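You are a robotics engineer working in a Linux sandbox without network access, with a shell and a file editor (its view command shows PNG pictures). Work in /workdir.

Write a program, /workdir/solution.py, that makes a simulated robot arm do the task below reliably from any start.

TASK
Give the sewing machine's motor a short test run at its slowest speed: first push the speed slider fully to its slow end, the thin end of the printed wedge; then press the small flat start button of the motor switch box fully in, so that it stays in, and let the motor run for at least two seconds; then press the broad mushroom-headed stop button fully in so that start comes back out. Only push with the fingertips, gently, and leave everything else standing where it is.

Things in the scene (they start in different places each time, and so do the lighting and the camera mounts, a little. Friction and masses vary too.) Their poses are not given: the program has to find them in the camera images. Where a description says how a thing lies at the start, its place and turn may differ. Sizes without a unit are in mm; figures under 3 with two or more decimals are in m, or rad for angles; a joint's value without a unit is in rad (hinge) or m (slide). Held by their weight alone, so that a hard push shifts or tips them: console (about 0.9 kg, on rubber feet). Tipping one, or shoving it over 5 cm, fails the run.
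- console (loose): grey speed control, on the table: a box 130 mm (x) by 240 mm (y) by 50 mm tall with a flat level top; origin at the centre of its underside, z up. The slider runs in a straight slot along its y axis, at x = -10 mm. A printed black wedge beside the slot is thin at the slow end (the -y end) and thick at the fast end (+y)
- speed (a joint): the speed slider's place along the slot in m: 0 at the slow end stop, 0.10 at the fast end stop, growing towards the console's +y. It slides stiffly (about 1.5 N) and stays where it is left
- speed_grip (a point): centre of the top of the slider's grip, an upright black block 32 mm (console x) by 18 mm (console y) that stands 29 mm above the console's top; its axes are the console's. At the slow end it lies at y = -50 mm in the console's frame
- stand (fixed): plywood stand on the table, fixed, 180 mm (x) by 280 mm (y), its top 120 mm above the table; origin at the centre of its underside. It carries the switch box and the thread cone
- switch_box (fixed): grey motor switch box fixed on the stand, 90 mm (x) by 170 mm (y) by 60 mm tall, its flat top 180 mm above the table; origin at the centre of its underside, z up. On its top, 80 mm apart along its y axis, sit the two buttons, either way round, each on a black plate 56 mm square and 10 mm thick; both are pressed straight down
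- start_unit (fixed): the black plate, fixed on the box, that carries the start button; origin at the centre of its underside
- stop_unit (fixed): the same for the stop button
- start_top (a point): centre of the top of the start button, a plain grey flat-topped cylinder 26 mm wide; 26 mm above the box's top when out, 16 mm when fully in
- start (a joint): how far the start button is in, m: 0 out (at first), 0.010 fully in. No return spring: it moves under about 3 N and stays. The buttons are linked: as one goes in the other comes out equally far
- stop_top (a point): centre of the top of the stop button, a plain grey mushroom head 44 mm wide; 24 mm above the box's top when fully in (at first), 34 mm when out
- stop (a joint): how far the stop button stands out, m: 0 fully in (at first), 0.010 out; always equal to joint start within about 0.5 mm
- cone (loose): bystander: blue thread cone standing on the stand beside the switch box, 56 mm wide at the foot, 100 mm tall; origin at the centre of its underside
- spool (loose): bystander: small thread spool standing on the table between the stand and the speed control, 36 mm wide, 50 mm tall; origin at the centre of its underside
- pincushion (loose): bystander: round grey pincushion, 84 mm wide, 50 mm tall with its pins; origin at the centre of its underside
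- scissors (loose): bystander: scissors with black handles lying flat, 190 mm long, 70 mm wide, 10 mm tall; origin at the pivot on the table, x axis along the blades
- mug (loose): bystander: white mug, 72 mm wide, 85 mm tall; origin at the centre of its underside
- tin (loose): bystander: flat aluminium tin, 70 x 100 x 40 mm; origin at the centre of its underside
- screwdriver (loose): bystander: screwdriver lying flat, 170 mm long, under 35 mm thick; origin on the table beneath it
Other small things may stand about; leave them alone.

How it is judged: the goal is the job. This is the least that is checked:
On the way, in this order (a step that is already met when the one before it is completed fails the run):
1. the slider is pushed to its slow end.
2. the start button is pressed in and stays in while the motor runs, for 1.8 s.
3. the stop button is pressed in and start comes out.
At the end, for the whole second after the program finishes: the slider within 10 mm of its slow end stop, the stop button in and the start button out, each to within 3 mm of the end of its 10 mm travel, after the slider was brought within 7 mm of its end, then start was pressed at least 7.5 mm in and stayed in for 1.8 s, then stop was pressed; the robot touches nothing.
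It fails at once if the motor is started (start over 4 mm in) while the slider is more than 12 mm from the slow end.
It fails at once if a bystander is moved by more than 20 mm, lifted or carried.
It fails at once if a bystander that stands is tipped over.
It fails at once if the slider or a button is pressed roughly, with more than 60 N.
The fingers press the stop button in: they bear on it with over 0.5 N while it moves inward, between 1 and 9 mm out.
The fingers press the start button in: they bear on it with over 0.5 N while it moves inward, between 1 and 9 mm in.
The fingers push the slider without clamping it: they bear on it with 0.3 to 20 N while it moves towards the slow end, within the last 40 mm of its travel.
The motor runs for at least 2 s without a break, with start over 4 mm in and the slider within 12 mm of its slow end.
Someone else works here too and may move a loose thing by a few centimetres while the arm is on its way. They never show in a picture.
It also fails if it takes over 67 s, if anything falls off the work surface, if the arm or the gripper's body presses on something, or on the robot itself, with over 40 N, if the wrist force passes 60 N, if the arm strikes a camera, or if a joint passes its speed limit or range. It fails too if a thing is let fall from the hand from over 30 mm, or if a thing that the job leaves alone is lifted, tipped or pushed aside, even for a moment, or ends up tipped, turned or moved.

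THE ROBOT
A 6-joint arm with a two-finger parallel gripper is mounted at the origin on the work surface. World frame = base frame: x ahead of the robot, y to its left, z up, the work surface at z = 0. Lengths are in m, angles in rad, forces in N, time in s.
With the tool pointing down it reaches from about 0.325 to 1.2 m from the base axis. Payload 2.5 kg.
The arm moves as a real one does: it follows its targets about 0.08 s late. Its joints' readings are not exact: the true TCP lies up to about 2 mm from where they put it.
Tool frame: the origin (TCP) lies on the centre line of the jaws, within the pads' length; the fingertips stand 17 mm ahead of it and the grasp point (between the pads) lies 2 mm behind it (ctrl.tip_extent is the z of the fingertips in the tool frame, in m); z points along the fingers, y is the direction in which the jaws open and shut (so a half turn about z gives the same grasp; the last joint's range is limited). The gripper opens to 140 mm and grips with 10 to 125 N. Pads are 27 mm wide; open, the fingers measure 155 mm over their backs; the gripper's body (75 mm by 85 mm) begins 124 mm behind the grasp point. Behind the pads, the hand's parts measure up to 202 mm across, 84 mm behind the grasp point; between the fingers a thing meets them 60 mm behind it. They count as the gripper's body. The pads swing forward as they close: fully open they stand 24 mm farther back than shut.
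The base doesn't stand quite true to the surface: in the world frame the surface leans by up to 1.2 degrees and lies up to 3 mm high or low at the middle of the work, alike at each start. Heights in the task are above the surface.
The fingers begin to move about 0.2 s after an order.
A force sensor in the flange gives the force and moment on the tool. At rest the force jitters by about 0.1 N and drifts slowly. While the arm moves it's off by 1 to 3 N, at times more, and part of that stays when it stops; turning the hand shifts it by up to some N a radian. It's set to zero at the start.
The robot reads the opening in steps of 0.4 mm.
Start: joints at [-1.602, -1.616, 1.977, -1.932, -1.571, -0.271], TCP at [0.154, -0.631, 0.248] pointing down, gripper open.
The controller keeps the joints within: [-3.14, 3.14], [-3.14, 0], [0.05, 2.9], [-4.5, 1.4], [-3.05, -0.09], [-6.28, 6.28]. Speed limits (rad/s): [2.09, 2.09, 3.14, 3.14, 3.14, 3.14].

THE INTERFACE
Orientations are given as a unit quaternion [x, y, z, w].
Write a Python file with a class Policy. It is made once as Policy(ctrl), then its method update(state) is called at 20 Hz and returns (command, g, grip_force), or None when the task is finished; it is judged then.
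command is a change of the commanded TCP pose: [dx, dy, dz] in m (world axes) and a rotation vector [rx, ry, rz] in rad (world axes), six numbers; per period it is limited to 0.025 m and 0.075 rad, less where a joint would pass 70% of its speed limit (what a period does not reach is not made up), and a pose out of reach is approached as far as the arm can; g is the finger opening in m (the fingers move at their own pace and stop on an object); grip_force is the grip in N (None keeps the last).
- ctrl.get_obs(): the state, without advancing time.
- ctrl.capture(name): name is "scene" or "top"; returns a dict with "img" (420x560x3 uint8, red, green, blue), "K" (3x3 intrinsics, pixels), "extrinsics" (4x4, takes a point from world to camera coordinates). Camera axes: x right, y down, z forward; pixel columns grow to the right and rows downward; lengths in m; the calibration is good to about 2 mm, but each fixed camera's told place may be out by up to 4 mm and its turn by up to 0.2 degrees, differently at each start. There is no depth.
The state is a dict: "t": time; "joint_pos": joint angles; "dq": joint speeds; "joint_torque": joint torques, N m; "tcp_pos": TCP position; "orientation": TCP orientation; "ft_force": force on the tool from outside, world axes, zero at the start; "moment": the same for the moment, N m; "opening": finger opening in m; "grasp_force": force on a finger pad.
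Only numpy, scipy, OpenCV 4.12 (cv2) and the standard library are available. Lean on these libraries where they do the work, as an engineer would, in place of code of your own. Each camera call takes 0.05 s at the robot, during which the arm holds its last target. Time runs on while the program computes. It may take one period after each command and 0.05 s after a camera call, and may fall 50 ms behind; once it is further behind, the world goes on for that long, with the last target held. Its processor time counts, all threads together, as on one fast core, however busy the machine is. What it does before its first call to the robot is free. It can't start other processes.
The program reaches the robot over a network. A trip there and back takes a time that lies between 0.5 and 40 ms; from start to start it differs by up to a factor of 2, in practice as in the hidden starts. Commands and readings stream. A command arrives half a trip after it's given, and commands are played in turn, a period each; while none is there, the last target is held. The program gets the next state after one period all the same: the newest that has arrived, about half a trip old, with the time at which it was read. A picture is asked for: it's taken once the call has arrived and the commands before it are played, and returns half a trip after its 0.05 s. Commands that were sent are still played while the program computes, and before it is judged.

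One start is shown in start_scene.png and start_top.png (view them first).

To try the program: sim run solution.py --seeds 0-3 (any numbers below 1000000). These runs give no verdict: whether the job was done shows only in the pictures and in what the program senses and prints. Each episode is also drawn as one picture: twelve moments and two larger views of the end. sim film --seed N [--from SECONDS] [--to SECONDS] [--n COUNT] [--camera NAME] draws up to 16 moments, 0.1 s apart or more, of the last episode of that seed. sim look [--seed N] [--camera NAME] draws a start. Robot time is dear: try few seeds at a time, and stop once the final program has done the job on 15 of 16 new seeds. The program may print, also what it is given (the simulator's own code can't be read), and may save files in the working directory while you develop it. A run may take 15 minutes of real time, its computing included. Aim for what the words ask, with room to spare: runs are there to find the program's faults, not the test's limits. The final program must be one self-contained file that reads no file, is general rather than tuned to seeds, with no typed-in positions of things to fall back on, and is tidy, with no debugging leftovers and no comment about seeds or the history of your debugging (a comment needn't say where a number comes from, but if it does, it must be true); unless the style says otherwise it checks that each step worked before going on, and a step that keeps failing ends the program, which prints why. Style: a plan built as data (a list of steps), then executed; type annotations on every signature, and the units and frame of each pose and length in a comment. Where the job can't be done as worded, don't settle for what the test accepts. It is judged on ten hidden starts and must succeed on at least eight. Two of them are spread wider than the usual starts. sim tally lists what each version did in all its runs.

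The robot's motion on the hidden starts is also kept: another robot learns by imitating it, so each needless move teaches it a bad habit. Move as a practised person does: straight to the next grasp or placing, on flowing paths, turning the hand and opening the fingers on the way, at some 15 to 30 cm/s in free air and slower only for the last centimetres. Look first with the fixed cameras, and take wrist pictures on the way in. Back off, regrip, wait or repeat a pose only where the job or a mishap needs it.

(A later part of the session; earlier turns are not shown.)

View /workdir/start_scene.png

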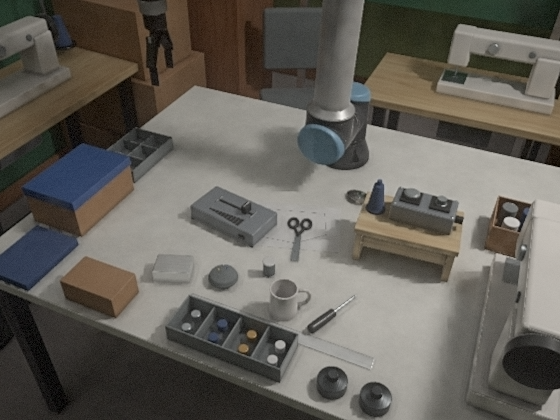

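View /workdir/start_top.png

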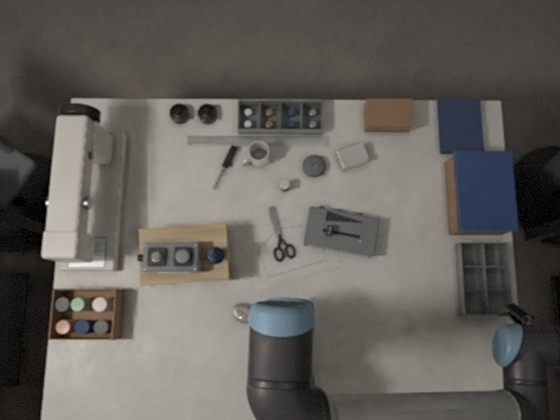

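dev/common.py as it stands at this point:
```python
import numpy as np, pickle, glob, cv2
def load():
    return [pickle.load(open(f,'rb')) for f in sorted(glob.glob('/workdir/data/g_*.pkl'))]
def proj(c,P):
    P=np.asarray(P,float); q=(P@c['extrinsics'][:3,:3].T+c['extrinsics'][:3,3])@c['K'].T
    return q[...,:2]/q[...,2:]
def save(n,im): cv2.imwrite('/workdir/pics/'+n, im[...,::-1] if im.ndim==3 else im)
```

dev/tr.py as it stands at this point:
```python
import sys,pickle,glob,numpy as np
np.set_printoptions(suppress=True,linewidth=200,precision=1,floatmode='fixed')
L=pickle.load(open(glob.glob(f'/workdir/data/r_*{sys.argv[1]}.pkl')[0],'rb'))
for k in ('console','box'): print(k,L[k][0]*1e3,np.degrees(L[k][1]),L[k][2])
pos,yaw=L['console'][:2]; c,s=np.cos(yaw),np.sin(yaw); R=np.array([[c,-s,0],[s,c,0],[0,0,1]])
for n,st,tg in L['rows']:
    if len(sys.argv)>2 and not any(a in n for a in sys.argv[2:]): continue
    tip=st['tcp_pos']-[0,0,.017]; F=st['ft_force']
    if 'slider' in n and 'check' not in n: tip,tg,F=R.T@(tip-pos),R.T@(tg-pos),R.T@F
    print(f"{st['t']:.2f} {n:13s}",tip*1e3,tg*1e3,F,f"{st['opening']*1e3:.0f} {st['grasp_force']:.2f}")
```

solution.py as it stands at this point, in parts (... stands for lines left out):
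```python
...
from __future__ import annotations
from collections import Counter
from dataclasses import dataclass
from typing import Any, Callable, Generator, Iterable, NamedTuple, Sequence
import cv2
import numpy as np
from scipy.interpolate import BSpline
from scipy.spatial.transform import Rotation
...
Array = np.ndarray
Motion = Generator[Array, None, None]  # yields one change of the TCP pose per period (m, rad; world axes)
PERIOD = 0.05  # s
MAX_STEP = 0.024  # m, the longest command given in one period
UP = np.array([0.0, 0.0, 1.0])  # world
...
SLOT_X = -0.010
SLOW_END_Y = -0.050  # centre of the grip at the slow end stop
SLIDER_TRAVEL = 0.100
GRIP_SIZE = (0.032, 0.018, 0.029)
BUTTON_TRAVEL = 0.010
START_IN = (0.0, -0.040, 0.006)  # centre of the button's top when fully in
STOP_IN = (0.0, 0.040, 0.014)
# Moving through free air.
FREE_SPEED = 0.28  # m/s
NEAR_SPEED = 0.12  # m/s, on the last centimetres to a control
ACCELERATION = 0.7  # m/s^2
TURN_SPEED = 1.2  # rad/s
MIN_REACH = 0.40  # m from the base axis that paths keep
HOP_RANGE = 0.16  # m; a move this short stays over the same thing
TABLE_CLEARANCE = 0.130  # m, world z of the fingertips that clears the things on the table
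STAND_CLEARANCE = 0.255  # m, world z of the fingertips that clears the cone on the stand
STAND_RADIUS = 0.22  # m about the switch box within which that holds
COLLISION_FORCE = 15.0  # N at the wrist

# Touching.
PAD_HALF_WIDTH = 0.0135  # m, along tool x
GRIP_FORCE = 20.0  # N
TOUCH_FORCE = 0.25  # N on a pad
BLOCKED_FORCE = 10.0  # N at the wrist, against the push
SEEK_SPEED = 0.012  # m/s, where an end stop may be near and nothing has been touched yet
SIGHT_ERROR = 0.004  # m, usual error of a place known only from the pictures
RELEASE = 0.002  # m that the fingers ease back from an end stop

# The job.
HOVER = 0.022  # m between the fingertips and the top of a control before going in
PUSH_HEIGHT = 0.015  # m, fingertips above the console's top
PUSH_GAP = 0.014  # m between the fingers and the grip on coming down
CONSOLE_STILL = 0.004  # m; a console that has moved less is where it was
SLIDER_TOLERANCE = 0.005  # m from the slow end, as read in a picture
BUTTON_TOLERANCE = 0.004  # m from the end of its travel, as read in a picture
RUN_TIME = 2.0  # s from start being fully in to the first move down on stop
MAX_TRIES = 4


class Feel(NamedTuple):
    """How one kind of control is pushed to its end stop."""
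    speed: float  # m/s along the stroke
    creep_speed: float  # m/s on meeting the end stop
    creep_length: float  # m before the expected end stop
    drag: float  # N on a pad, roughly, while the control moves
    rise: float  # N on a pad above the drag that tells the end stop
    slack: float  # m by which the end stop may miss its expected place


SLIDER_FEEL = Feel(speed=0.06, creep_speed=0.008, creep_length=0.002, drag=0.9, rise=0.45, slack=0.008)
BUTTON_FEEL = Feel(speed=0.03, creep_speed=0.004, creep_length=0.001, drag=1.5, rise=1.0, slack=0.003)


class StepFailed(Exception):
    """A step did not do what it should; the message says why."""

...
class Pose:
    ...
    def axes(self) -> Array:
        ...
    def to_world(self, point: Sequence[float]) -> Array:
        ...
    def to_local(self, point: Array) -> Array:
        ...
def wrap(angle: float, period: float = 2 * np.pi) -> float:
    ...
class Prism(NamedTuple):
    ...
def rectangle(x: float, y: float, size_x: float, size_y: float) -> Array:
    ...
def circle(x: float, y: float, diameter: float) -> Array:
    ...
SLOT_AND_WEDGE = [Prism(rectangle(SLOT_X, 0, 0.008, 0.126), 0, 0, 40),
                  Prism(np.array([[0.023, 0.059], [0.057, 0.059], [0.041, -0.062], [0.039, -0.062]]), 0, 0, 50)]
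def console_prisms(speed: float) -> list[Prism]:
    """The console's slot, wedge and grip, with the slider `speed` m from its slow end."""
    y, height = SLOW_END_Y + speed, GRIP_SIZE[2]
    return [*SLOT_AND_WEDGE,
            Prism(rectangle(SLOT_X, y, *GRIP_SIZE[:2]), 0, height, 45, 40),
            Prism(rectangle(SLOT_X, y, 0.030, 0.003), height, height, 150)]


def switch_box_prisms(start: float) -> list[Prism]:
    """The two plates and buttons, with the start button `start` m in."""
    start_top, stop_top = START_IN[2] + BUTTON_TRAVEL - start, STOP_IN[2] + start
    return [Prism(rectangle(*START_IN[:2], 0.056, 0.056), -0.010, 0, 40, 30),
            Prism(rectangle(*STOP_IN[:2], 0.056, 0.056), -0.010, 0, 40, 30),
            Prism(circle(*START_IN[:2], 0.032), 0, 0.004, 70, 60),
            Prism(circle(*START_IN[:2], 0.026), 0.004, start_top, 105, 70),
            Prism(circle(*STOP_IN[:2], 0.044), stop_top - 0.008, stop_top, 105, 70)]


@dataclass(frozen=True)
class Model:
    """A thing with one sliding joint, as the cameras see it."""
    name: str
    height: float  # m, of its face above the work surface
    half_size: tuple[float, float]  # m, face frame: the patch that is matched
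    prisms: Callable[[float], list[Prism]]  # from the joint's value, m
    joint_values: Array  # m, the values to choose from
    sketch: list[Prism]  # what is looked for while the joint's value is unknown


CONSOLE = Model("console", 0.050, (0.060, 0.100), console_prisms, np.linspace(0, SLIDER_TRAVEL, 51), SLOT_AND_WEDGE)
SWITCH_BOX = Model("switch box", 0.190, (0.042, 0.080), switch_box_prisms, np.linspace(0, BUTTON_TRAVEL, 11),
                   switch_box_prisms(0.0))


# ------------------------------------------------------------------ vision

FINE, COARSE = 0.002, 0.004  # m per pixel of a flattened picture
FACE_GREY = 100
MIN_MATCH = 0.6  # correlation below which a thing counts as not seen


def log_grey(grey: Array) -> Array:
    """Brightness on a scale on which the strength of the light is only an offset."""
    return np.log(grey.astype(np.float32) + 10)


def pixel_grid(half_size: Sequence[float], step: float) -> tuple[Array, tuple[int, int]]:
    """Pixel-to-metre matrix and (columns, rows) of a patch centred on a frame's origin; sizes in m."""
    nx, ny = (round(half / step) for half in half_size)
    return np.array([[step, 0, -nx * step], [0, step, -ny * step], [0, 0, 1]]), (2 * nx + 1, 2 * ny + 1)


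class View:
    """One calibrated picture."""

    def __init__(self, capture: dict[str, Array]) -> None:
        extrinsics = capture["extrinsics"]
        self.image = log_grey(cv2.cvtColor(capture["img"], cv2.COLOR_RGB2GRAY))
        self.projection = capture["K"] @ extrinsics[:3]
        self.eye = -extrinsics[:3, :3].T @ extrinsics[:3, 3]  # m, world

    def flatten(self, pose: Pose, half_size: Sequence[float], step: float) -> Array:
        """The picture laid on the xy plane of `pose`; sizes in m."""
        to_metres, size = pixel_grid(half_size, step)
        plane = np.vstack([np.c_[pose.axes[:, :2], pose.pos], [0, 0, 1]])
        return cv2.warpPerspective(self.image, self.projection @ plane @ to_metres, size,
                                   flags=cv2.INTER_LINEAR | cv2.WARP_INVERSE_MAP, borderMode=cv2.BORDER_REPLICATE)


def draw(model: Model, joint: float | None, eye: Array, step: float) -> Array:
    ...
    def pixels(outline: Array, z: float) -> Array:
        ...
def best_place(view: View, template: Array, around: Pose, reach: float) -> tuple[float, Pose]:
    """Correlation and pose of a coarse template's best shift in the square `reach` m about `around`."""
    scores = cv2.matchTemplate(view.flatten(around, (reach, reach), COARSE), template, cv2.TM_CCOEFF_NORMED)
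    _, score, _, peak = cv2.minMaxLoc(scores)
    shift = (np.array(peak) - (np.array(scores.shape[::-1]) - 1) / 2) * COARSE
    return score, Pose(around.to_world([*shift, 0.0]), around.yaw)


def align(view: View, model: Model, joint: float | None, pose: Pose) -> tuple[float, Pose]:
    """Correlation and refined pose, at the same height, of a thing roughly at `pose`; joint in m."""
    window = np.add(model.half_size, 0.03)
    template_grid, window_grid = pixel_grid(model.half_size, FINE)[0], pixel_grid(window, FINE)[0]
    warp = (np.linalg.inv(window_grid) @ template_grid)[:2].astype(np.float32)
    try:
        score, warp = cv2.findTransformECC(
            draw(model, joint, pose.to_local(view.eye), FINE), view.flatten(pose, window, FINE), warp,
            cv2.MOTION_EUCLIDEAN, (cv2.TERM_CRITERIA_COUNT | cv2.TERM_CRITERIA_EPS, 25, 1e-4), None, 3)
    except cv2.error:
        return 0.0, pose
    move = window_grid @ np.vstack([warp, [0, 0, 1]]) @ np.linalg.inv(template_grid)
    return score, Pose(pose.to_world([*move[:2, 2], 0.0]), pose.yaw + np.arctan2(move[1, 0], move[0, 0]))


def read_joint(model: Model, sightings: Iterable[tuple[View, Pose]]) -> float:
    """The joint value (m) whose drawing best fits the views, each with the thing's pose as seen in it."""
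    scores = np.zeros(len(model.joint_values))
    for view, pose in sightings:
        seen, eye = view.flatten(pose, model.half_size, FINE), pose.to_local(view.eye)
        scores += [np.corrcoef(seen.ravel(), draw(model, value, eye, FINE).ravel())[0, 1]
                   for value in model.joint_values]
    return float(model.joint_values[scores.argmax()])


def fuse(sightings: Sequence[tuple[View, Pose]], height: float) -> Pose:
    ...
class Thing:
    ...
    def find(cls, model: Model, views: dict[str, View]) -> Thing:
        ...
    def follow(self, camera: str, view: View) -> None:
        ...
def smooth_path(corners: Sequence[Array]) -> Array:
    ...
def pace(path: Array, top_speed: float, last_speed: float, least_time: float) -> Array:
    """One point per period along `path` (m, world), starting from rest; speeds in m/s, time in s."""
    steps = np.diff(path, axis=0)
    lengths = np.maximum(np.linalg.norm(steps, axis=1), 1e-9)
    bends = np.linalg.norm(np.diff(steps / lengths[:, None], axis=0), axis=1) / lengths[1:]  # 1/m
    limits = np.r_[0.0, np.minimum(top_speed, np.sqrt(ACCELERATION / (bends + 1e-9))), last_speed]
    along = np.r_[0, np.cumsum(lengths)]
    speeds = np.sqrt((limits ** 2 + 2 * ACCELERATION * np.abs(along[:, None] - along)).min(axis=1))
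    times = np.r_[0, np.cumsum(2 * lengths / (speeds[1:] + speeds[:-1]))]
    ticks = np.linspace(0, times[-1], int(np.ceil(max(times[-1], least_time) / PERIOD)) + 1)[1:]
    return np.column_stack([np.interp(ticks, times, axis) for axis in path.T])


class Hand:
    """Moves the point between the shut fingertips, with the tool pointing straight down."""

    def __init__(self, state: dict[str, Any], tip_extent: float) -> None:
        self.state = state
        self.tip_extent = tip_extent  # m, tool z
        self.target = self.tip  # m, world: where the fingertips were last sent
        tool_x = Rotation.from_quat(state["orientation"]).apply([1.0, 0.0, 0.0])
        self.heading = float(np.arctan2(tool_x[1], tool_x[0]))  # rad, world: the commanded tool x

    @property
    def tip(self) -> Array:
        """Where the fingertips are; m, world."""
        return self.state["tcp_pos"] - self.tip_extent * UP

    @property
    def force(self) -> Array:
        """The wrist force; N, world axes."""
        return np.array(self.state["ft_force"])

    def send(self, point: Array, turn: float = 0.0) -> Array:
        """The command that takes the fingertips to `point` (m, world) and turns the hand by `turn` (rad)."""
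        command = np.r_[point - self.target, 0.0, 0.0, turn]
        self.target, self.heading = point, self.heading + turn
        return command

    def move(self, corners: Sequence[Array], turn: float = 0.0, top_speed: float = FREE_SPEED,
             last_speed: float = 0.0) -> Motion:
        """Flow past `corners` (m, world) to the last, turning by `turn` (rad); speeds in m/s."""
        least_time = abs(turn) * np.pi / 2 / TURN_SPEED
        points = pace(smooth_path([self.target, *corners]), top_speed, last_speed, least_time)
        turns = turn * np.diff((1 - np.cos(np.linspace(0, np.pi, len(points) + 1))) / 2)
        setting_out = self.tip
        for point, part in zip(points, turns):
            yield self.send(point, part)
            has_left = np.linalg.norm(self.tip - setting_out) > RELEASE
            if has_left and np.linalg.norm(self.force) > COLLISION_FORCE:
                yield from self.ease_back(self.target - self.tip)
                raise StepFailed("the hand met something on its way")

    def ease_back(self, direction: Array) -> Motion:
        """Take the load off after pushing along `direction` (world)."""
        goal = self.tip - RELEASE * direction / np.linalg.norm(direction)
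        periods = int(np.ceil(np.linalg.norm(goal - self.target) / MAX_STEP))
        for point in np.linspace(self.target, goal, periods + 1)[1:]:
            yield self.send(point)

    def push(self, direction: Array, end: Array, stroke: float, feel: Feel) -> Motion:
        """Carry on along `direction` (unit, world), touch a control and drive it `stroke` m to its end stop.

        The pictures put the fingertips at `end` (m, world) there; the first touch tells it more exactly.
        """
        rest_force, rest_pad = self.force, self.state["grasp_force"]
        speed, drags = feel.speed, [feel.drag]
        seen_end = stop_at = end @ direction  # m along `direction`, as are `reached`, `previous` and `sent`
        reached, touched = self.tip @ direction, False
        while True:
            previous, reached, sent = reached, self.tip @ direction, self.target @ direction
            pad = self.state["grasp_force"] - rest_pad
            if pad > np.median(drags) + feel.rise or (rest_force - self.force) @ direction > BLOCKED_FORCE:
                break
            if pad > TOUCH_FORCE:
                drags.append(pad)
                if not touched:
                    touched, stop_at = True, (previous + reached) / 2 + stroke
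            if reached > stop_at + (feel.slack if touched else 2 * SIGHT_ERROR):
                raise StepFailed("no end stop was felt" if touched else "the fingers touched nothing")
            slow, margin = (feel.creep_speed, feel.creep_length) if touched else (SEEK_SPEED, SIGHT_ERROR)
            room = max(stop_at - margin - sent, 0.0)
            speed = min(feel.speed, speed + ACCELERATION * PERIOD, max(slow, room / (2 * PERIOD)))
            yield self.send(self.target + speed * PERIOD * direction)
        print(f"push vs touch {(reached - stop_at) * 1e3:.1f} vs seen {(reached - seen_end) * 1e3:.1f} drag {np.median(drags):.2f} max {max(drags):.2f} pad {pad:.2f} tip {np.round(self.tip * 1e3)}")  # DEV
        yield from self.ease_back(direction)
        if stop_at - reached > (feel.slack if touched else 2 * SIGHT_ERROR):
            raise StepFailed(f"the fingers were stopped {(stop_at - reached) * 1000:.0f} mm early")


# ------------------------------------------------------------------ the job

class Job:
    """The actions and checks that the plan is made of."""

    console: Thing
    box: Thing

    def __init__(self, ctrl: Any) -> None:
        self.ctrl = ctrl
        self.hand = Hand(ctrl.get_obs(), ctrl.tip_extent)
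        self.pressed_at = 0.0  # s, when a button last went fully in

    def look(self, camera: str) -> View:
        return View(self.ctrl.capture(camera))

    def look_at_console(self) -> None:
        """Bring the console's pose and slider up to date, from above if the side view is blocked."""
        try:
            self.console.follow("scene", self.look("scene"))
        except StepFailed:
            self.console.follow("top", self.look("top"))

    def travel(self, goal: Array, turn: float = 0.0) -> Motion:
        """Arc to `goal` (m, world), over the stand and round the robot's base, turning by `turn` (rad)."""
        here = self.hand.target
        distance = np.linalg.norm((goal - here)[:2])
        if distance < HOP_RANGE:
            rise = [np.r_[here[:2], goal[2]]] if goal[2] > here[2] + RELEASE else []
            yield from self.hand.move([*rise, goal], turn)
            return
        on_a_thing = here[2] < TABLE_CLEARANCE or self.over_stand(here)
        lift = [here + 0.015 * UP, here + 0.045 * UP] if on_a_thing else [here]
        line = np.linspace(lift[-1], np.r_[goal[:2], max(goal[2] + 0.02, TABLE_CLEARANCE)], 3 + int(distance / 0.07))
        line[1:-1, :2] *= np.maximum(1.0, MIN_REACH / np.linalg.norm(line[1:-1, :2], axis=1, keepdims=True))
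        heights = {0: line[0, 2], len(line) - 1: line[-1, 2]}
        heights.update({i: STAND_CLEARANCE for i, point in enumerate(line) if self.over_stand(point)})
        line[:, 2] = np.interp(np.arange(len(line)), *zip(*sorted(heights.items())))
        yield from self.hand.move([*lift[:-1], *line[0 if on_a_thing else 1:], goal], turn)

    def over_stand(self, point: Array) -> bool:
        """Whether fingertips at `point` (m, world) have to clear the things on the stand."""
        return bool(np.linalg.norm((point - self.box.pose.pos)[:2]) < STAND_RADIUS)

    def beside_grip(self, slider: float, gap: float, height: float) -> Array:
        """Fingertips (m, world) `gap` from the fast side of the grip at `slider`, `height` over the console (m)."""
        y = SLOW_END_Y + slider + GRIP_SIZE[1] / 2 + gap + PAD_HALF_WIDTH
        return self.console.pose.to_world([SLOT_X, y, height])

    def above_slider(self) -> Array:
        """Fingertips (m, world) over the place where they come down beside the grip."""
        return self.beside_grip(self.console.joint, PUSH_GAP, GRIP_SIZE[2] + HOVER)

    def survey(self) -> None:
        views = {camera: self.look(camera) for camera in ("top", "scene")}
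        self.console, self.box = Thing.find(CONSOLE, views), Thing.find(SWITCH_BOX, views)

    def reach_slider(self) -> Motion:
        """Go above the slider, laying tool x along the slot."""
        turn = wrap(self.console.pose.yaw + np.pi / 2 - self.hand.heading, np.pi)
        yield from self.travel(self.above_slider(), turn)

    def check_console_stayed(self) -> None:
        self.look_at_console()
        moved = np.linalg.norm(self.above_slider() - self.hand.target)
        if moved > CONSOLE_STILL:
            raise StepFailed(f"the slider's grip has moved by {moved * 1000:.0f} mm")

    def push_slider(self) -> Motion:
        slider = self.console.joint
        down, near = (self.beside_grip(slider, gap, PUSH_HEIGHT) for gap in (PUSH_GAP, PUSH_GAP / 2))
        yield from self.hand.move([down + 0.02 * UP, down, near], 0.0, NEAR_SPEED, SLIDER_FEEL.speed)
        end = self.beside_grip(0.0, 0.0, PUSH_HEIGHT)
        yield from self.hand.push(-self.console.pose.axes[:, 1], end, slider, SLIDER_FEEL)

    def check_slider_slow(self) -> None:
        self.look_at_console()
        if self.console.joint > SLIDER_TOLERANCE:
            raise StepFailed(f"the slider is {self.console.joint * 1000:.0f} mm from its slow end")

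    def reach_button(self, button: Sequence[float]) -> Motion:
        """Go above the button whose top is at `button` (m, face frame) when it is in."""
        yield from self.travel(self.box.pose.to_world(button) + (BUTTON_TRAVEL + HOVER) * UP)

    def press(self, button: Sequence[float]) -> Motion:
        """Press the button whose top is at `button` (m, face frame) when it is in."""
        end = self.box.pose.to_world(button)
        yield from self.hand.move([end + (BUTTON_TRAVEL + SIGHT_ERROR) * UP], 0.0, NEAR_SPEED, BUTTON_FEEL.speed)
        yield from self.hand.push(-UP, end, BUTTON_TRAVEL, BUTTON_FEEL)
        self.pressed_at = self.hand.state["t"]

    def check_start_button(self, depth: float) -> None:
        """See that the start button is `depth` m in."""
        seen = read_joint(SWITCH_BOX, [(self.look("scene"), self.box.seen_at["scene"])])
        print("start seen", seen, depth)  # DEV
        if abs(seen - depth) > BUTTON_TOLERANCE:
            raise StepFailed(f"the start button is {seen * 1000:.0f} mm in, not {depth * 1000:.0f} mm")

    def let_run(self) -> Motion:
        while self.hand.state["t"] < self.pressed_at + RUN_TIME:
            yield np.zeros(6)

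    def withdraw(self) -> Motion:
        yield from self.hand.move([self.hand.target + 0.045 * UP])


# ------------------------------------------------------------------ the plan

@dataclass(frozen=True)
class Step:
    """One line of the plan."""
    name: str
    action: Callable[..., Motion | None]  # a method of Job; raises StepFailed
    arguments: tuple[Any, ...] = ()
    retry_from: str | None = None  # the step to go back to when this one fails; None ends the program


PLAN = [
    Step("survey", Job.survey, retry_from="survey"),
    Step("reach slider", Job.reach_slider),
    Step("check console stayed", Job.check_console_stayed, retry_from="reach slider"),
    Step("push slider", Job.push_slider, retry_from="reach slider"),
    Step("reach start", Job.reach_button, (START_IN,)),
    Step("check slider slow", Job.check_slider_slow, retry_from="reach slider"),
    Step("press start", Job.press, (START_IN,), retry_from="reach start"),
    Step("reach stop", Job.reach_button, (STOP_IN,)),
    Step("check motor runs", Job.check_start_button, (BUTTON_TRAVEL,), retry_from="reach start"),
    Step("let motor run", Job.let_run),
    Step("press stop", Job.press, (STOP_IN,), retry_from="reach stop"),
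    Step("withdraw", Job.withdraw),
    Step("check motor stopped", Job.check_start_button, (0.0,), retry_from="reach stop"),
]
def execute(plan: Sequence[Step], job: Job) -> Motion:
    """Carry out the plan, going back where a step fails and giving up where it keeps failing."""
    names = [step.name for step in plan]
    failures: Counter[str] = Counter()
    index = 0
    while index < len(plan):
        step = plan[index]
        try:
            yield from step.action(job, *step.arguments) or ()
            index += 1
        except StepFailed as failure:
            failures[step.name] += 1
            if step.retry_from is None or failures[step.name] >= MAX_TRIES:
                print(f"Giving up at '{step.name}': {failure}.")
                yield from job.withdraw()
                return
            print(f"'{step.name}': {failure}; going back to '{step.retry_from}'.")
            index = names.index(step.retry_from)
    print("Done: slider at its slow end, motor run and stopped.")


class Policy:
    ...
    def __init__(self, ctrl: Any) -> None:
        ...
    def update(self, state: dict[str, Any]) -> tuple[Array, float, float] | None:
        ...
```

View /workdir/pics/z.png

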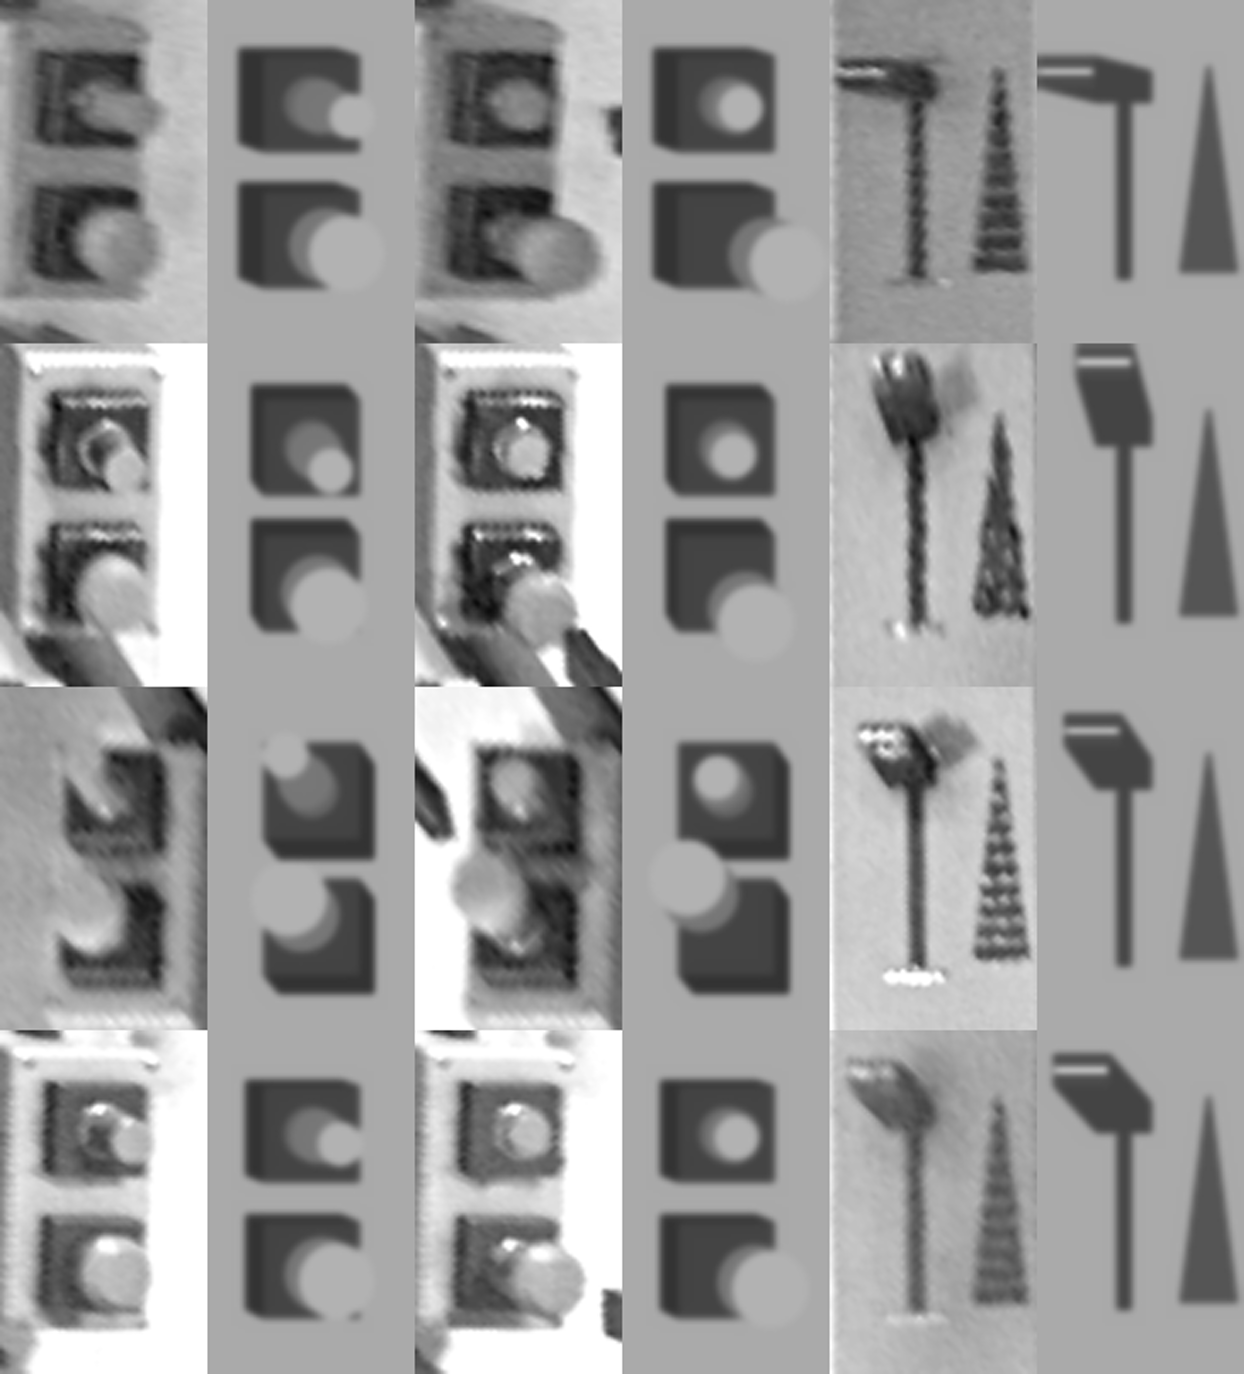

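```bash
cd /workdir; python3 - <<'E'
s=open('solution.py').read()
def rep(a,b):
    global s
    assert s.count(a)==1,(s.count(a),a)
    s=s.replace(a,b)
rep('''    return [Prism(rectangle(*START_IN[:2], 0.056, 0.056), -0.010, 0, 40, 30),
            Prism(rectangle(*STOP_IN[:2], 0.056, 0.056), -0.010, 0, 40, 30),
            Prism(circle(*START_IN[:2], 0.032), 0, 0.004, 70, 60),
            Prism(circle(*START_IN[:2], 0.026), 0.004, start_top, 105, 70),
            Prism(circle(*STOP_IN[:2], 0.044), stop_top - 0.008, stop_top, 105, 70)]
''','''    centres = (START_IN[:2], STOP_IN[:2])
    return [*(Prism(rectangle(*centre, 0.056, 0.056), -0.010, 0, 40, 30) for centre in centres),
            *(Prism(circle(*centre, 0.032), 0, 0.003, 70, 60) for centre in centres),
            Prism(circle(*START_IN[:2], 0.026), 0.003, start_top, 100, 75),
            Prism(circle(*STOP_IN[:2], 0.024), 0.003, stop_top - 0.010, 60, 60),
            Prism(circle(*STOP_IN[:2], 0.044), stop_top - 0.010, stop_top - 0.004, 100, 75),
            Prism(circle(*STOP_IN[:2], 0.034), stop_top - 0.004, stop_top, 100, 100)]
''')
rep('''            Prism(rectangle(SLOT_X, y, *GRIP_SIZE[:2]), 0, height, 45, 40),
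            Prism(rectangle(SLOT_X, y, 0.030, 0.003), height, height, 150)]''','''            Prism(rectangle(SLOT_X, y, 0.030, 0.016), 0.002, height - 0.002, 50, 40),  # less its rounded edges
            Prism(rectangle(SLOT_X, y, 0.026, 0.003), height, height, 150)]''')
rep('''    """One calibrated picture."""

    def __init__(self, capture: dict[str, Array]) -> None:''','''    """One calibrated picture, leaving out what lies behind the hull of the points `blind` (m, world)."""

    def __init__(self, capture: dict[str, Array], blind: Array) -> None:''')
rep('''  # m, world

    def flatten(self, pose: Pose, half_size: Sequence[float], step: float) -> Array:
        """The picture laid on the xy plane of `pose`; sizes in m."""
''','''  # m, world
        pixels = cv2.perspectiveTransform(blind[None], self.projection)
        self.usable = np.ones(self.image.shape, np.uint8)
        cv2.fillConvexPoly(self.usable, cv2.convexHull(np.round(pixels).astype(np.int32)), 0)

    def flatten(self, pose: Pose, half_size: Sequence[float], step: float) -> tuple[Array, Array]:
        """The picture and its mask of usable pixels, laid on the xy plane of `pose`; sizes in m."""
''')
rep('''        return cv2.warpPerspective(self.image, self.projection @ plane @ to_metres, size,
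                                   flags=cv2.INTER_LINEAR | cv2.WARP_INVERSE_MAP, borderMode=cv2.BORDER_REPLICATE)
''','''        image, usable = (cv2.warpPerspective(layer, self.projection @ plane @ to_metres, size,
                                             flags=cv2.INTER_LINEAR | cv2.WARP_INVERSE_MAP,
                                             borderMode=cv2.BORDER_REPLICATE) for layer in (self.image, self.usable))
        return image, usable
''')
rep('''    scores = cv2.matchTemplate(view.flatten(around, (reach, reach), COARSE), template, cv2.TM_CCOEFF_NORMED)
''','''    image, usable = view.flatten(around, (reach, reach), COARSE)
    image = cv2.inpaint(image, 1 - usable, 1, cv2.INPAINT_NS) if False else image
    scores = cv2.matchTemplate(image, template, cv2.TM_CCOEFF_NORMED)
''')
rep('''    try:
        score, warp = cv2.findTransformECC(
            draw(model, joint, pose.to_local(view.eye), FINE), view.flatten(pose, window, FINE), warp,
            cv2.MOTION_EUCLIDEAN, (cv2.TERM_CRITERIA_COUNT | cv2.TERM_CRITERIA_EPS, 25, 1e-4), None, 3)
''','''    image, usable = view.flatten(pose, window, FINE)
    try:
        score, warp = cv2.findTransformECC(
            draw(model, joint, pose.to_local(view.eye), FINE), image, warp, cv2.MOTION_EUCLIDEAN,
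            (cv2.TERM_CRITERIA_COUNT | cv2.TERM_CRITERIA_EPS, 25, 1e-4), usable, 3)
''')
rep('''        seen, eye = view.flatten(pose, model.half_size, FINE), pose.to_local(view.eye)
        scores += [np.corrcoef(seen.ravel(), draw(model, value, eye, FINE).ravel())[0, 1]
''','''        image, usable = view.flatten(pose, model.half_size, FINE)
        scores += [cv2.computeECC(draw(model, value, pose.to_local(view.eye), FINE), image, usable)
''')
rep("    image = cv2.inpaint(image, 1 - usable, 1, cv2.INPAINT_NS) if False else image\n","    image[usable == 0] = np.median(image)\n")
rep('''    def send(self''','''    def hull(self) -> Array:
        """Points (m, world) that enclose the shut fingers, with a margin."""
        frame = Pose(self.tip, self.heading)
        return np.array([frame.to_world([*corner, z]) for size_x, size_y, z in FINGER_SECTIONS
                         for corner in rectangle(0, 0, size_x, size_y)])

    def send(self''')
rep("GRIP_FORCE = 20.0","FINGER_SECTIONS = ((0.040, 0.030, -0.005), (0.055, 0.150, 0.150))  # m: size in tool x and y, height over the tips\nGRIP_FORCE = 20.0")
rep("View(self.ctrl.capture(camera))","View(self.ctrl.capture(camera), self.hand.hull())")
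rep("drag=0.9, rise=0.45, slack=0.008","drag=0.9, rise=0.2, slack=0.005")
rep("np.median(drags) + feel.rise","np.median(drags[-3:]) + feel.rise")
rep("PUSH_HEIGHT = 0.015  # m, fingertips above the console's top\n","PUSH_HEIGHT = 0.012  # m, fingertips above the console's top at the slow end\nPUSH_SLOPE = 0.05  # the push runs slightly downhill, so that friction holds the console down\n")
rep('''    def beside_grip(self, slider: float, gap: float, height: float) -> Array:
        """Fingertips (m, world) `gap` from the fast side of the grip at `slider`, `height` over the console (m)."""
        y = SLOW_END_Y + slider + GRIP_SIZE[1] / 2 + gap + PAD_HALF_WIDTH
        return self.console.pose.to_world([SLOT_X, y, height])
''','''    def on_stroke(self, remaining: float) -> Array:
        """Fingertips (m, world) on the line of the push, `remaining` m before the slider meets its slow end."""
        y = SLOW_END_Y + GRIP_SIZE[1] / 2 + PAD_HALF_WIDTH + remaining
        return self.console.pose.to_world([SLOT_X, y, PUSH_HEIGHT + PUSH_SLOPE * remaining])
''')
rep("        return self.beside_grip(self.console.joint, PUSH_GAP, GRIP_SIZE[2] + HOVER)","        return np.r_[self.on_stroke(self.console.joint + PUSH_GAP)[:2], self.console.pose.pos[2] + GRIP_SIZE[2] + HOVER]")
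rep('''        down, near = (self.beside_grip(slider, gap, PUSH_HEIGHT) for gap in (PUSH_GAP, PUSH_GAP / 2))
''','''        down, near, end = (self.on_stroke(remaining) for remaining in (slider + PUSH_GAP, slider + PUSH_GAP / 2, 0.0))
''')
rep('''        end = self.beside_grip(0.0, 0.0, PUSH_HEIGHT)
        yield from self.hand.push(-self.console.pose.axes[:, 1], end,''','''        yield from self.hand.push((end - down) / np.linalg.norm(end - down), end,''')
open('solution.py','w').write(s)
E
cd dev; cat > t6.py <<'E'
import sys; sys.path.insert(0,'/workdir')
from common import *; from solution import *; import io,contextlib
from scipy.spatial.transform import Rotation as Ro
def view(L,c):
    st=L['rows'][min(c[1],len(L['rows'])-1)][1]; return View(c[2],Hand(st,.017).hull())
for f in sorted(glob.glob('/workdir/data/r_*')):
    L=pickle.load(open(f,'rb')); cs=L['caps']; v={c[0]:view(L,c) for c in cs[:2]}
    c,b=Thing.find(CONSOLE,v),Thing.find(SWITCH_BOX,v)
    print(f[-17:-4],np.round(c.pose.pos*1e3),round(np.degrees(c.pose.yaw)),round(c.joint,3),np.round(b.pose.pos*1e3))
    for k in cs[2:]:
        w=view(L,k); o=io.StringIO()
        try:
            with contextlib.redirect_stdout(o): c.follow(k[0],w)
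        except StepFailed as e: print(e)
        print('   ',L['rows'][min(k[1],len(L['rows'])-1)][0],o.getvalue().strip(),'| start',read_joint(SWITCH_BOX,[(w,b.seen_at['scene'])]))
E
python3 t6.py
```

```text
7607202410239 [ 456. -294.   52.] -1 0.056 [564. 167. 192.]
    push slider follow scene 0.95 0.056 [ 0.  -0.1  0. ] 0.2 | start 0.002
    press start follow scene 0.94 0.002 [-0.1 -3.2  0. ] 0.5 | start 0.003
7611438730227 [430. 182.  48.] -1 0.072 [ 414. -314.  188.]
    push slider follow scene 0.95 0.07200000000000001 [ 0.1 -0.2  0. ] -0.0 | start 0.0
    press start follow scene 0.95 0.0 [ 0. -4.  0.] 0.5 | start 0.0
7760139931130 [ 521. -178.   50.] -17 0.058 [580. 357. 190.]
    push slider follow scene 0.93 0.056 [0.3 0.9 0. ] 0.0 | start 0.002
    press start follow scene 0.93 0.002 [-0.2 -1.9  0. ] 0.5 | start 0.005
    let motor run follow scene 0.93 0.002 [0.1 0.  0. ] 0.0 | start 0.01
    end follow scene 0.93 0.002 [-0.1 -0.   0. ] -0.1 | start 0.002
7766038930755 [608. 133.  50.] -39 0.092 [ 420. -272.  189.]
    push slider follow scene 0.89 0.094 [-1.3 -1.5  0. ] 0.4 | start 0.001
    reach slider follow scene 0.9 0.006 [-7.1 -9.5  0. ] 2.2 | start 0.001
    push slider follow scene 0.85 0.004 [0.2 0.9 0. ] -0.7 | start 0.001
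    press start follow scene 0.9 0.004 [-1.  -1.5  0. ] 0.3 | start 0.001
    let motor run follow scene 0.9 0.004 [ 0. -0.  0.] 0.0 | start 0.01
    end follow scene 0.89 0.004 [-0. -0.  0.] 0.0 | start 0.001
7766452579048 [ 413. -286.   49.] -44 0.074 [594. 169. 190.]
    push slider follow scene 0.95 0.074 [-1.  -0.5  0. ] 0.2 | start 0.001
    reach slider follow scene 0.93 0.004 [-6.3 -6.5  0. ] 0.1 | start 0.001
    push slider follow scene 0.93 0.002 [0.8 0.4 0. ] 0.6 | start 0.001
    press start follow scene 0.95 0.004 [-0.4 -0.6  0. ] 0.1 | start 0.002
    let motor run follow scene 0.95 0.004 [0.1 0.1 0. ] 0.1 | start 0.01
    end follow scene 0.95 0.004 [0. 0. 0.] -0.0 | start 0.001
7767554120474 [430. 182.  48.] -1 0.072 [ 414. -314.  188.]
    push slider follow scene 0.95 0.074 [ 0.1 -1.6  0. ] 0.1 | start 0.0
    press start follow scene 0.95 0.0 [0.2 0.3 0. ] 0.2 | start 0.0
    reach start follow scene 0.96 0.0 [0.  0.1 0. ] 0.1 | start 0.006
    press start follow scene 0.95 0.0 [-0.  -0.1  0. ] -0.1 | start 0.006
    reach start follow scene 0.96 0.0 [-0.   0.1  0. ] 0.0 | start 0.006
    press start follow scene 0.95 0.0 [ 0.  -0.1  0. ] -0.0 | start 0.005
    reach start follow scene 0.96 0.0 [-0.   0.1  0. ] 0.1 | start 0.006
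    press start follow scene 0.95 0.0 [-0.  -0.1  0. ] -0.1 | start 0.005
    check motor runs follow scene 0.96 0.0 [-0.   0.1  0. ] 0.1 | start 0.006
```

```bash
cd /workdir; python3 - <<'E'
s=open('solution.py').read()
def rep(a,b):
    global s
    assert s.count(a)==1,(s.count(a),a)
    s=s.replace(a,b)
rep('''CONSOLE = Model("console", 0.050, (0.060, 0.100), console_prisms, np.linspace(0, SLIDER_TRAVEL, 51), SLOT_AND_WEDGE)
SWITCH_BOX = Model("switch box", 0.190, (0.042, 0.080), switch_box_prisms, np.linspace(0, BUTTON_TRAVEL, 11),
                   switch_box_prisms(0.0))''','''CONSOLE = Model("console", 0.050, (0.060, 0.104), console_prisms, np.linspace(0, SLIDER_TRAVEL, 51), SLOT_AND_WEDGE)
SWITCH_BOX = Model("switch box", 0.190, (0.042, 0.080), switch_box_prisms, np.zeros(1), switch_box_prisms(0.0))''')
rep("# m, the values to choose from","# m, the values it may be found with")
rep('''def fuse(''','''def change_match(model: Model, pose: Pose, views: Sequence[View], joints: Sequence[float]) -> float:
    """How well the change between one camera's two views correlates with the joint going between two values (m)."""
    (first, first_usable), (second, second_usable) = (view.flatten(pose, model.half_size, FINE) for view in views)
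    before, after = (draw(model, joint, pose.to_local(views[0].eye), FINE) for joint in joints)
    return cv2.computeECC(after - before, second - first, first_usable & second_usable)


def fuse(''')
rep("BUTTON_TOLERANCE = 0.004  # m from the end of its travel, as read in a picture\n","")
rep("SLIDER_TOLERANCE = 0.005","SLIDER_TOLERANCE = 0.007")
rep("counts as not seen\n","counts as not seen\nMIN_CHANGE_MATCH = 0.2  # correlation below which the buttons count as not having switched\n")
rep('''        self.pressed_at = 0.0''','''        self.button_views: dict[float, View] = {}  # the scene, by how far start was in (m)
        self.pressed_at = 0.0''')
rep("Thing.find(SWITCH_BOX, views)\n","Thing.find(SWITCH_BOX, views)\n        self.button_views[0.0] = views[\"scene\"]\n")
a=s.index('        """See that the start button is'); b=s.index('    def let_run')
s=s[:a]+'''        """See that the start button has gone from the other end of its travel to `depth` m in."""
        view, other = self.look("scene"), BUTTON_TRAVEL - depth
        score = change_match(SWITCH_BOX, self.box.seen_at["scene"], (self.button_views[other], view), (other, depth))
        print("change", round(score, 2))  # DEV
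        if score < MIN_CHANGE_MATCH:
            raise StepFailed(f"the buttons have not switched (match {score:.2f})")
        self.button_views[depth] = view

'''+s[b:]
rep('''        if moved > CONSOLE_STILL:''','''        if moved > CONSOLE_STILL and not self.slider_is_slow():''')
rep("np.linalg.norm(self.above_slider() - self.hand.target)","np.linalg.norm((self.above_slider() - self.hand.target)[:2])")
rep('''        slider = self.console.joint
''','''        if self.slider_is_slow():
            return
        slider = self.console.joint
''')
rep("        if self.console.joint > SLIDER_TOLERANCE:","        if not self.slider_is_slow():")
rep('''    def survey(''','''    def slider_is_slow(self) -> bool:
        return self.console.joint < SLIDER_TOLERANCE

    def survey(''')
rep('''ends the program
''','''ends the program
    touches: bool = False  # if so, the fingers withdraw before going back
''')
rep('Job.push_slider, retry_from="reach slider")','Job.push_slider, retry_from="check console stayed", touches=True)')
rep('(START_IN,), retry_from="reach start")','(START_IN,), retry_from="press start", touches=True)')
rep('(STOP_IN,), retry_from="reach stop")','(STOP_IN,), retry_from="press stop", touches=True)')
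rep('(0.0,), retry_from="reach stop")','(0.0,), retry_from="press stop")')
rep('''            if step.retry_from is None or''','''            if step.touches:
                yield from job.withdraw()
            if step.retry_from is None or''')
rep('''                yield from job.withdraw()
                return''','''                return''')
rep('''            if reached > stop_at + (feel.slack if touched else 2 * SIGHT_ERROR):
''','''            if reached > stop_at + (feel.slack if touched else 2 * SIGHT_ERROR):
                yield from self.ease_back(direction)
''')
open('solution.py','w').write(s)
E
cd dev; sed -i "s/read_joint(SWITCH_BOX,\[(w,b.seen_at\['scene'\])\])/round(change_match(SWITCH_BOX,b.seen_at['scene'],(v['scene'],w),(0,.01)),2)/" t6.py; python3 t6.py; cd ..; cat solution.py dev/hook.py > dev/run.py; sim run dev/run.py --seeds 2,3,5,7,9,12
```

```text
7607202410239 [ 456. -294.   52.] -1 0.056 [564. 167. 192.]
    push slider follow scene 0.95 0.056 [ 0.  -0.1  0. ] 0.2 | start 0.04
    press start follow scene 0.94 0.002 [-0.1 -3.2  0. ] 0.5 | start 0.07
7611438730227 [430. 182.  48.] -1 0.072 [ 414. -314.  188.]
    push slider follow scene 0.95 0.07200000000000001 [ 0.  -0.2  0. ] -0.0 | start 0.04
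    press start follow scene 0.95 0.0 [ 0. -4.  0.] 0.5 | start 0.13
7760139931130 [ 521. -178.   50.] -17 0.058 [580. 357. 190.]
    push slider follow scene 0.93 0.056 [0.3 0.9 0. ] 0.0 | start -0.01
    press start follow scene 0.93 0.002 [-0.2 -1.9  0. ] 0.5 | start 0.38
    let motor run follow scene 0.93 0.002 [0.1 0.  0. ] 0.0 | start 0.55
    end follow scene 0.93 0.002 [-0.1 -0.   0. ] -0.1 | start 0.05
7766038930755 [608. 133.  50.] -39 0.092 [ 420. -272.  189.]
    push slider follow scene 0.89 0.094 [-1.3 -1.4  0. ] 0.3 | start 0.07
    reach slider follow scene 0.9 0.006 [-7.2 -9.6  0. ] 2.2 | start 0.05
    push slider follow scene 0.85 0.004 [0.2 0.9 0. ] -0.8 | start 0.0
    press start follow scene 0.9 0.004 [-1.  -1.5  0. ] 0.3 | start 0.11
    let motor run follow scene 0.9 0.004 [-0.  -0.1  0. ] -0.0 | start 0.42
    end follow scene 0.9 0.004 [-0.   0.1  0. ] 0.0 | start 0.07
7766452579048 [ 413. -286.   49.] -44 0.074 [594. 169. 190.]
    push slider follow scene 0.95 0.074 [-1.  -0.5  0. ] 0.2 | start -0.03
    reach slider follow scene 0.93 0.004 [-6.3 -6.5  0. ] 0.1 | start -0.03
    push slider follow scene 0.93 0.002 [1.  0.6 0. ] 0.2 | start -0.03
    press start follow scene 0.95 0.004 [-0.5 -0.9  0. ] 0.5 | start -0.02
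    let motor run follow scene 0.95 0.004 [0.1 0.1 0. ] 0.1 | start 0.72
    end follow scene 0.95 0.004 [0. 0. 0.] -0.0 | start -0.01
7767554120474 [430. 182.  48.] -1 0.072 [ 414. -314.  188.]
    push slider follow scene 0.95 0.074 [ 0.1 -1.6  0. ] 0.1 | start 0.03
    press start follow scene 0.95 0.0 [0.2 0.3 0. ] 0.2 | start 0.13
    reach start follow scene 0.96 0.0 [0.  0.1 0. ] 0.1 | start 0.34
    press start follow scene 0.95 0.0 [-0.  -0.1  0. ] -0.1 | start 0.34
    reach start follow scene 0.96 0.0 [-0.   0.1  0. ] 0.0 | start 0.33
    press start follow scene 0.95 0.0 [ 0.  -0.1  0. ] -0.0 | start 0.33
    reach start follow scene 0.96 0.0 [-0.   0.1  0. ] 0.1 | start 0.35
    press start follow scene 0.95 0.0 [-0.  -0.1  0. ] -0.1 | start 0.34
    check motor runs follow scene 0.96 0.0 [-0.   0.1  0. ] 0.1 | start 0.34
seed 2: ran (15.25 s, 0.42 s of it while the program computed)
  peaks (forces smoothed over 0.04 s; joint_speed as a share of its limit): {'wrist_N': 8.3, 'joint_speed': 0.36}
  printed:
    follow scene 0.95 0.074 [-0.9 -0.4  0. ] 0.1
    push vs touch -0.3 vs seen 5.6 drag 0.93 max 0.93 pad 2.06 tip [ 382. -303.   61.]
    follow scene 0.96 0.006 [-1.  -1.6  0. ] 0.8
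    push vs touch -0.4 vs seen 0.6 drag 1.41 max 1.52 pad 2.92 tip [618. 201. 196.]
    change 0.7
    push vs touch 0.5 vs seen 1.5 drag 1.33 max 1.52 pad 2.81 tip [570. 137. 203.]
    change 0.72
    Done: slider at its slow end, motor run and stopped.
    log 7921064671658
seed 3: ran (17.07 s, 0.34 s of it while the program computed)
  peaks (forces smoothed over 0.04 s; joint_speed as a share of its limit): {'wrist_N': 10.18, 'joint_speed': 0.31}
  printed:
    follow scene 0.89 0.092 [-0.9 -0.9  0. ] 0.2
    push vs touch 2.7 vs seen -2.6 drag 0.93 max 0.93 pad 1.99 tip [584. 119.  62.]
    follow scene 0.9 0.004 [-1.7 -2.   0. ] 1.6
    push vs touch -0.1 vs seen 2.6 drag 1.43 max 1.88 pad 3.86 tip [ 405. -309.  193.]
    change 0.43
    push vs touch -0.3 vs seen 2.4 drag 1.43 max 1.74 pad 3.92 tip [ 435. -235.  201.]
    change 0.49
    Done: slider at its slow end, motor run and stopped.
    log 7920810701224
seed 5: ran (16.86 s, 0.29 s of it while the program computed)
  peaks (forces smoothed over 0.04 s; joint_speed as a share of its limit): {'wrist_N': 9.36, 'joint_speed': 0.34}
  printed:
    follow scene 0.86 0.07200000000000001 [-0.4 -0.9  0. ] -0.0
    push vs touch 1.9 vs seen -3.8 drag 0.93 max 0.93 pad 2.06 tip [519. 183.  62.]
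    follow scene 0.9 0.002 [-0.1 -1.6  0. ] 0.5
    push vs touch 0.2 vs seen 1.2 drag 1.38 max 1.53 pad 3.42 tip [ 532. -324.  194.]
    change 0.56
    push vs touch 0.3 vs seen 1.3 drag 1.34 max 1.53 pad 2.61 tip [ 536. -244.  202.]
    change 0.56
    Done: slider at its slow end, motor run and stopped.
    log 7920275938383
seed 7: ran (16.57 s, 0.49 s of it while the program computed)
  peaks (forces smoothed over 0.04 s; joint_speed as a share of its limit): {'wrist_N': 10.41, 'joint_speed': 0.33}
  printed:
    follow scene 0.86 0.05 [-0.  -0.1  0. ] -0.3
    push vs touch 0.1 vs seen -0.4 drag 0.93 max 0.93 pad 2.39 tip [465. 160.  62.]
    follow scene 0.9 0.0 [ 0.3 -0.6  0. ] 0.3
    push vs touch 0.4 vs seen 2.7 drag 1.35 max 1.53 pad 2.64 tip [ 472. -312.  194.]
    change 0.41
    push vs touch 0.5 vs seen 2.8 drag 1.33 max 1.53 pad 3.53 tip [ 480. -233.  202.]
    change 0.42
    Done: slider at its slow end, motor run and stopped.
    log 7921012624561
seed 9: ran (18.42 s, 0.42 s of it while the program computed)
  peaks (forces smoothed over 0.04 s; joint_speed as a share of its limit): {'wrist_N': 10.95, 'joint_speed': 0.35}
  printed:
    follow scene 0.92 0.06 [-0.1  0.9  0. ] -0.0
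    push vs touch -61.5 vs seen -61.5 drag 0.90 max 0.90 pad 1.10 tip [599. 333.  66.]
    'push slider': the fingers were stopped 62 mm early; going back to 'check console stayed'.
    follow scene 0.91 0.058 [ 0.2 -0.7  0. ] 0.0
    'check console stayed': the slider's grip has moved by 8 mm; going back to 'reach slider'.
    follow scene 0.91 0.058 [ 0.  -0.2  0. ] 0.1
    push vs touch 0.3 vs seen 0.2 drag 0.93 max 0.93 pad 1.76 tip [614. 273.  63.]
    follow scene 0.92 0.0 [ 0.3 -0.6  0. ] 0.1
    push vs touch 0.5 vs seen 1.5 drag 1.34 max 1.53 pad 2.37 tip [557. -67. 195.]
    change 0.67
    push vs touch 0.8 vs seen 1.8 drag 1.34 max 2.11 pad 4.03 tip [ 551. -147.  202.]
    change 0.65
    Done: slider at its slow end, motor run and stopped.
    log 7949253127962
seed 12: ran (17.67 s, 0.48 s of it while the program computed)
  peaks (forces smoothed over 0.04 s; joint_speed as a share of its limit): {'wrist_N': 8.83, 'joint_speed': 0.34}
  printed:
    follow scene 0.95 0.076 [-0.  0.  0.] 0.1
    push vs touch 1.8 vs seen 1.7 drag 0.93 max 0.93 pad 2.44 tip [397. 303.  61.]
    follow scene 0.95 0.0 [ 0.1 -1.6  0. ] 0.2
    push vs touch 0.2 vs seen -0.2 drag 1.34 max 1.54 pad 3.27 tip [ 601. -187.  195.]
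    change 0.47
    push vs touch 0.5 vs seen 0.1 drag 1.33 max 1.52 pad 2.86 tip [ 594. -108.  203.]
    change 0.46
    Done: slider at its slow end, motor run and stopped.
    log 7946358288723
seed 2 drawn, picture: /workdir/pics/film_38_2.png
seed 3 drawn, picture: /workdir/pics/film_38_3.png
seed 5 drawn, picture: /workdir/pics/film_38_5.png
seed 7 drawn, picture: /workdir/pics/film_38_7.png
seed 9 drawn, picture: /workdir/pics/film_38_9.png
seed 12 drawn, picture: /workdir/pics/film_38_12.png
6 run
```

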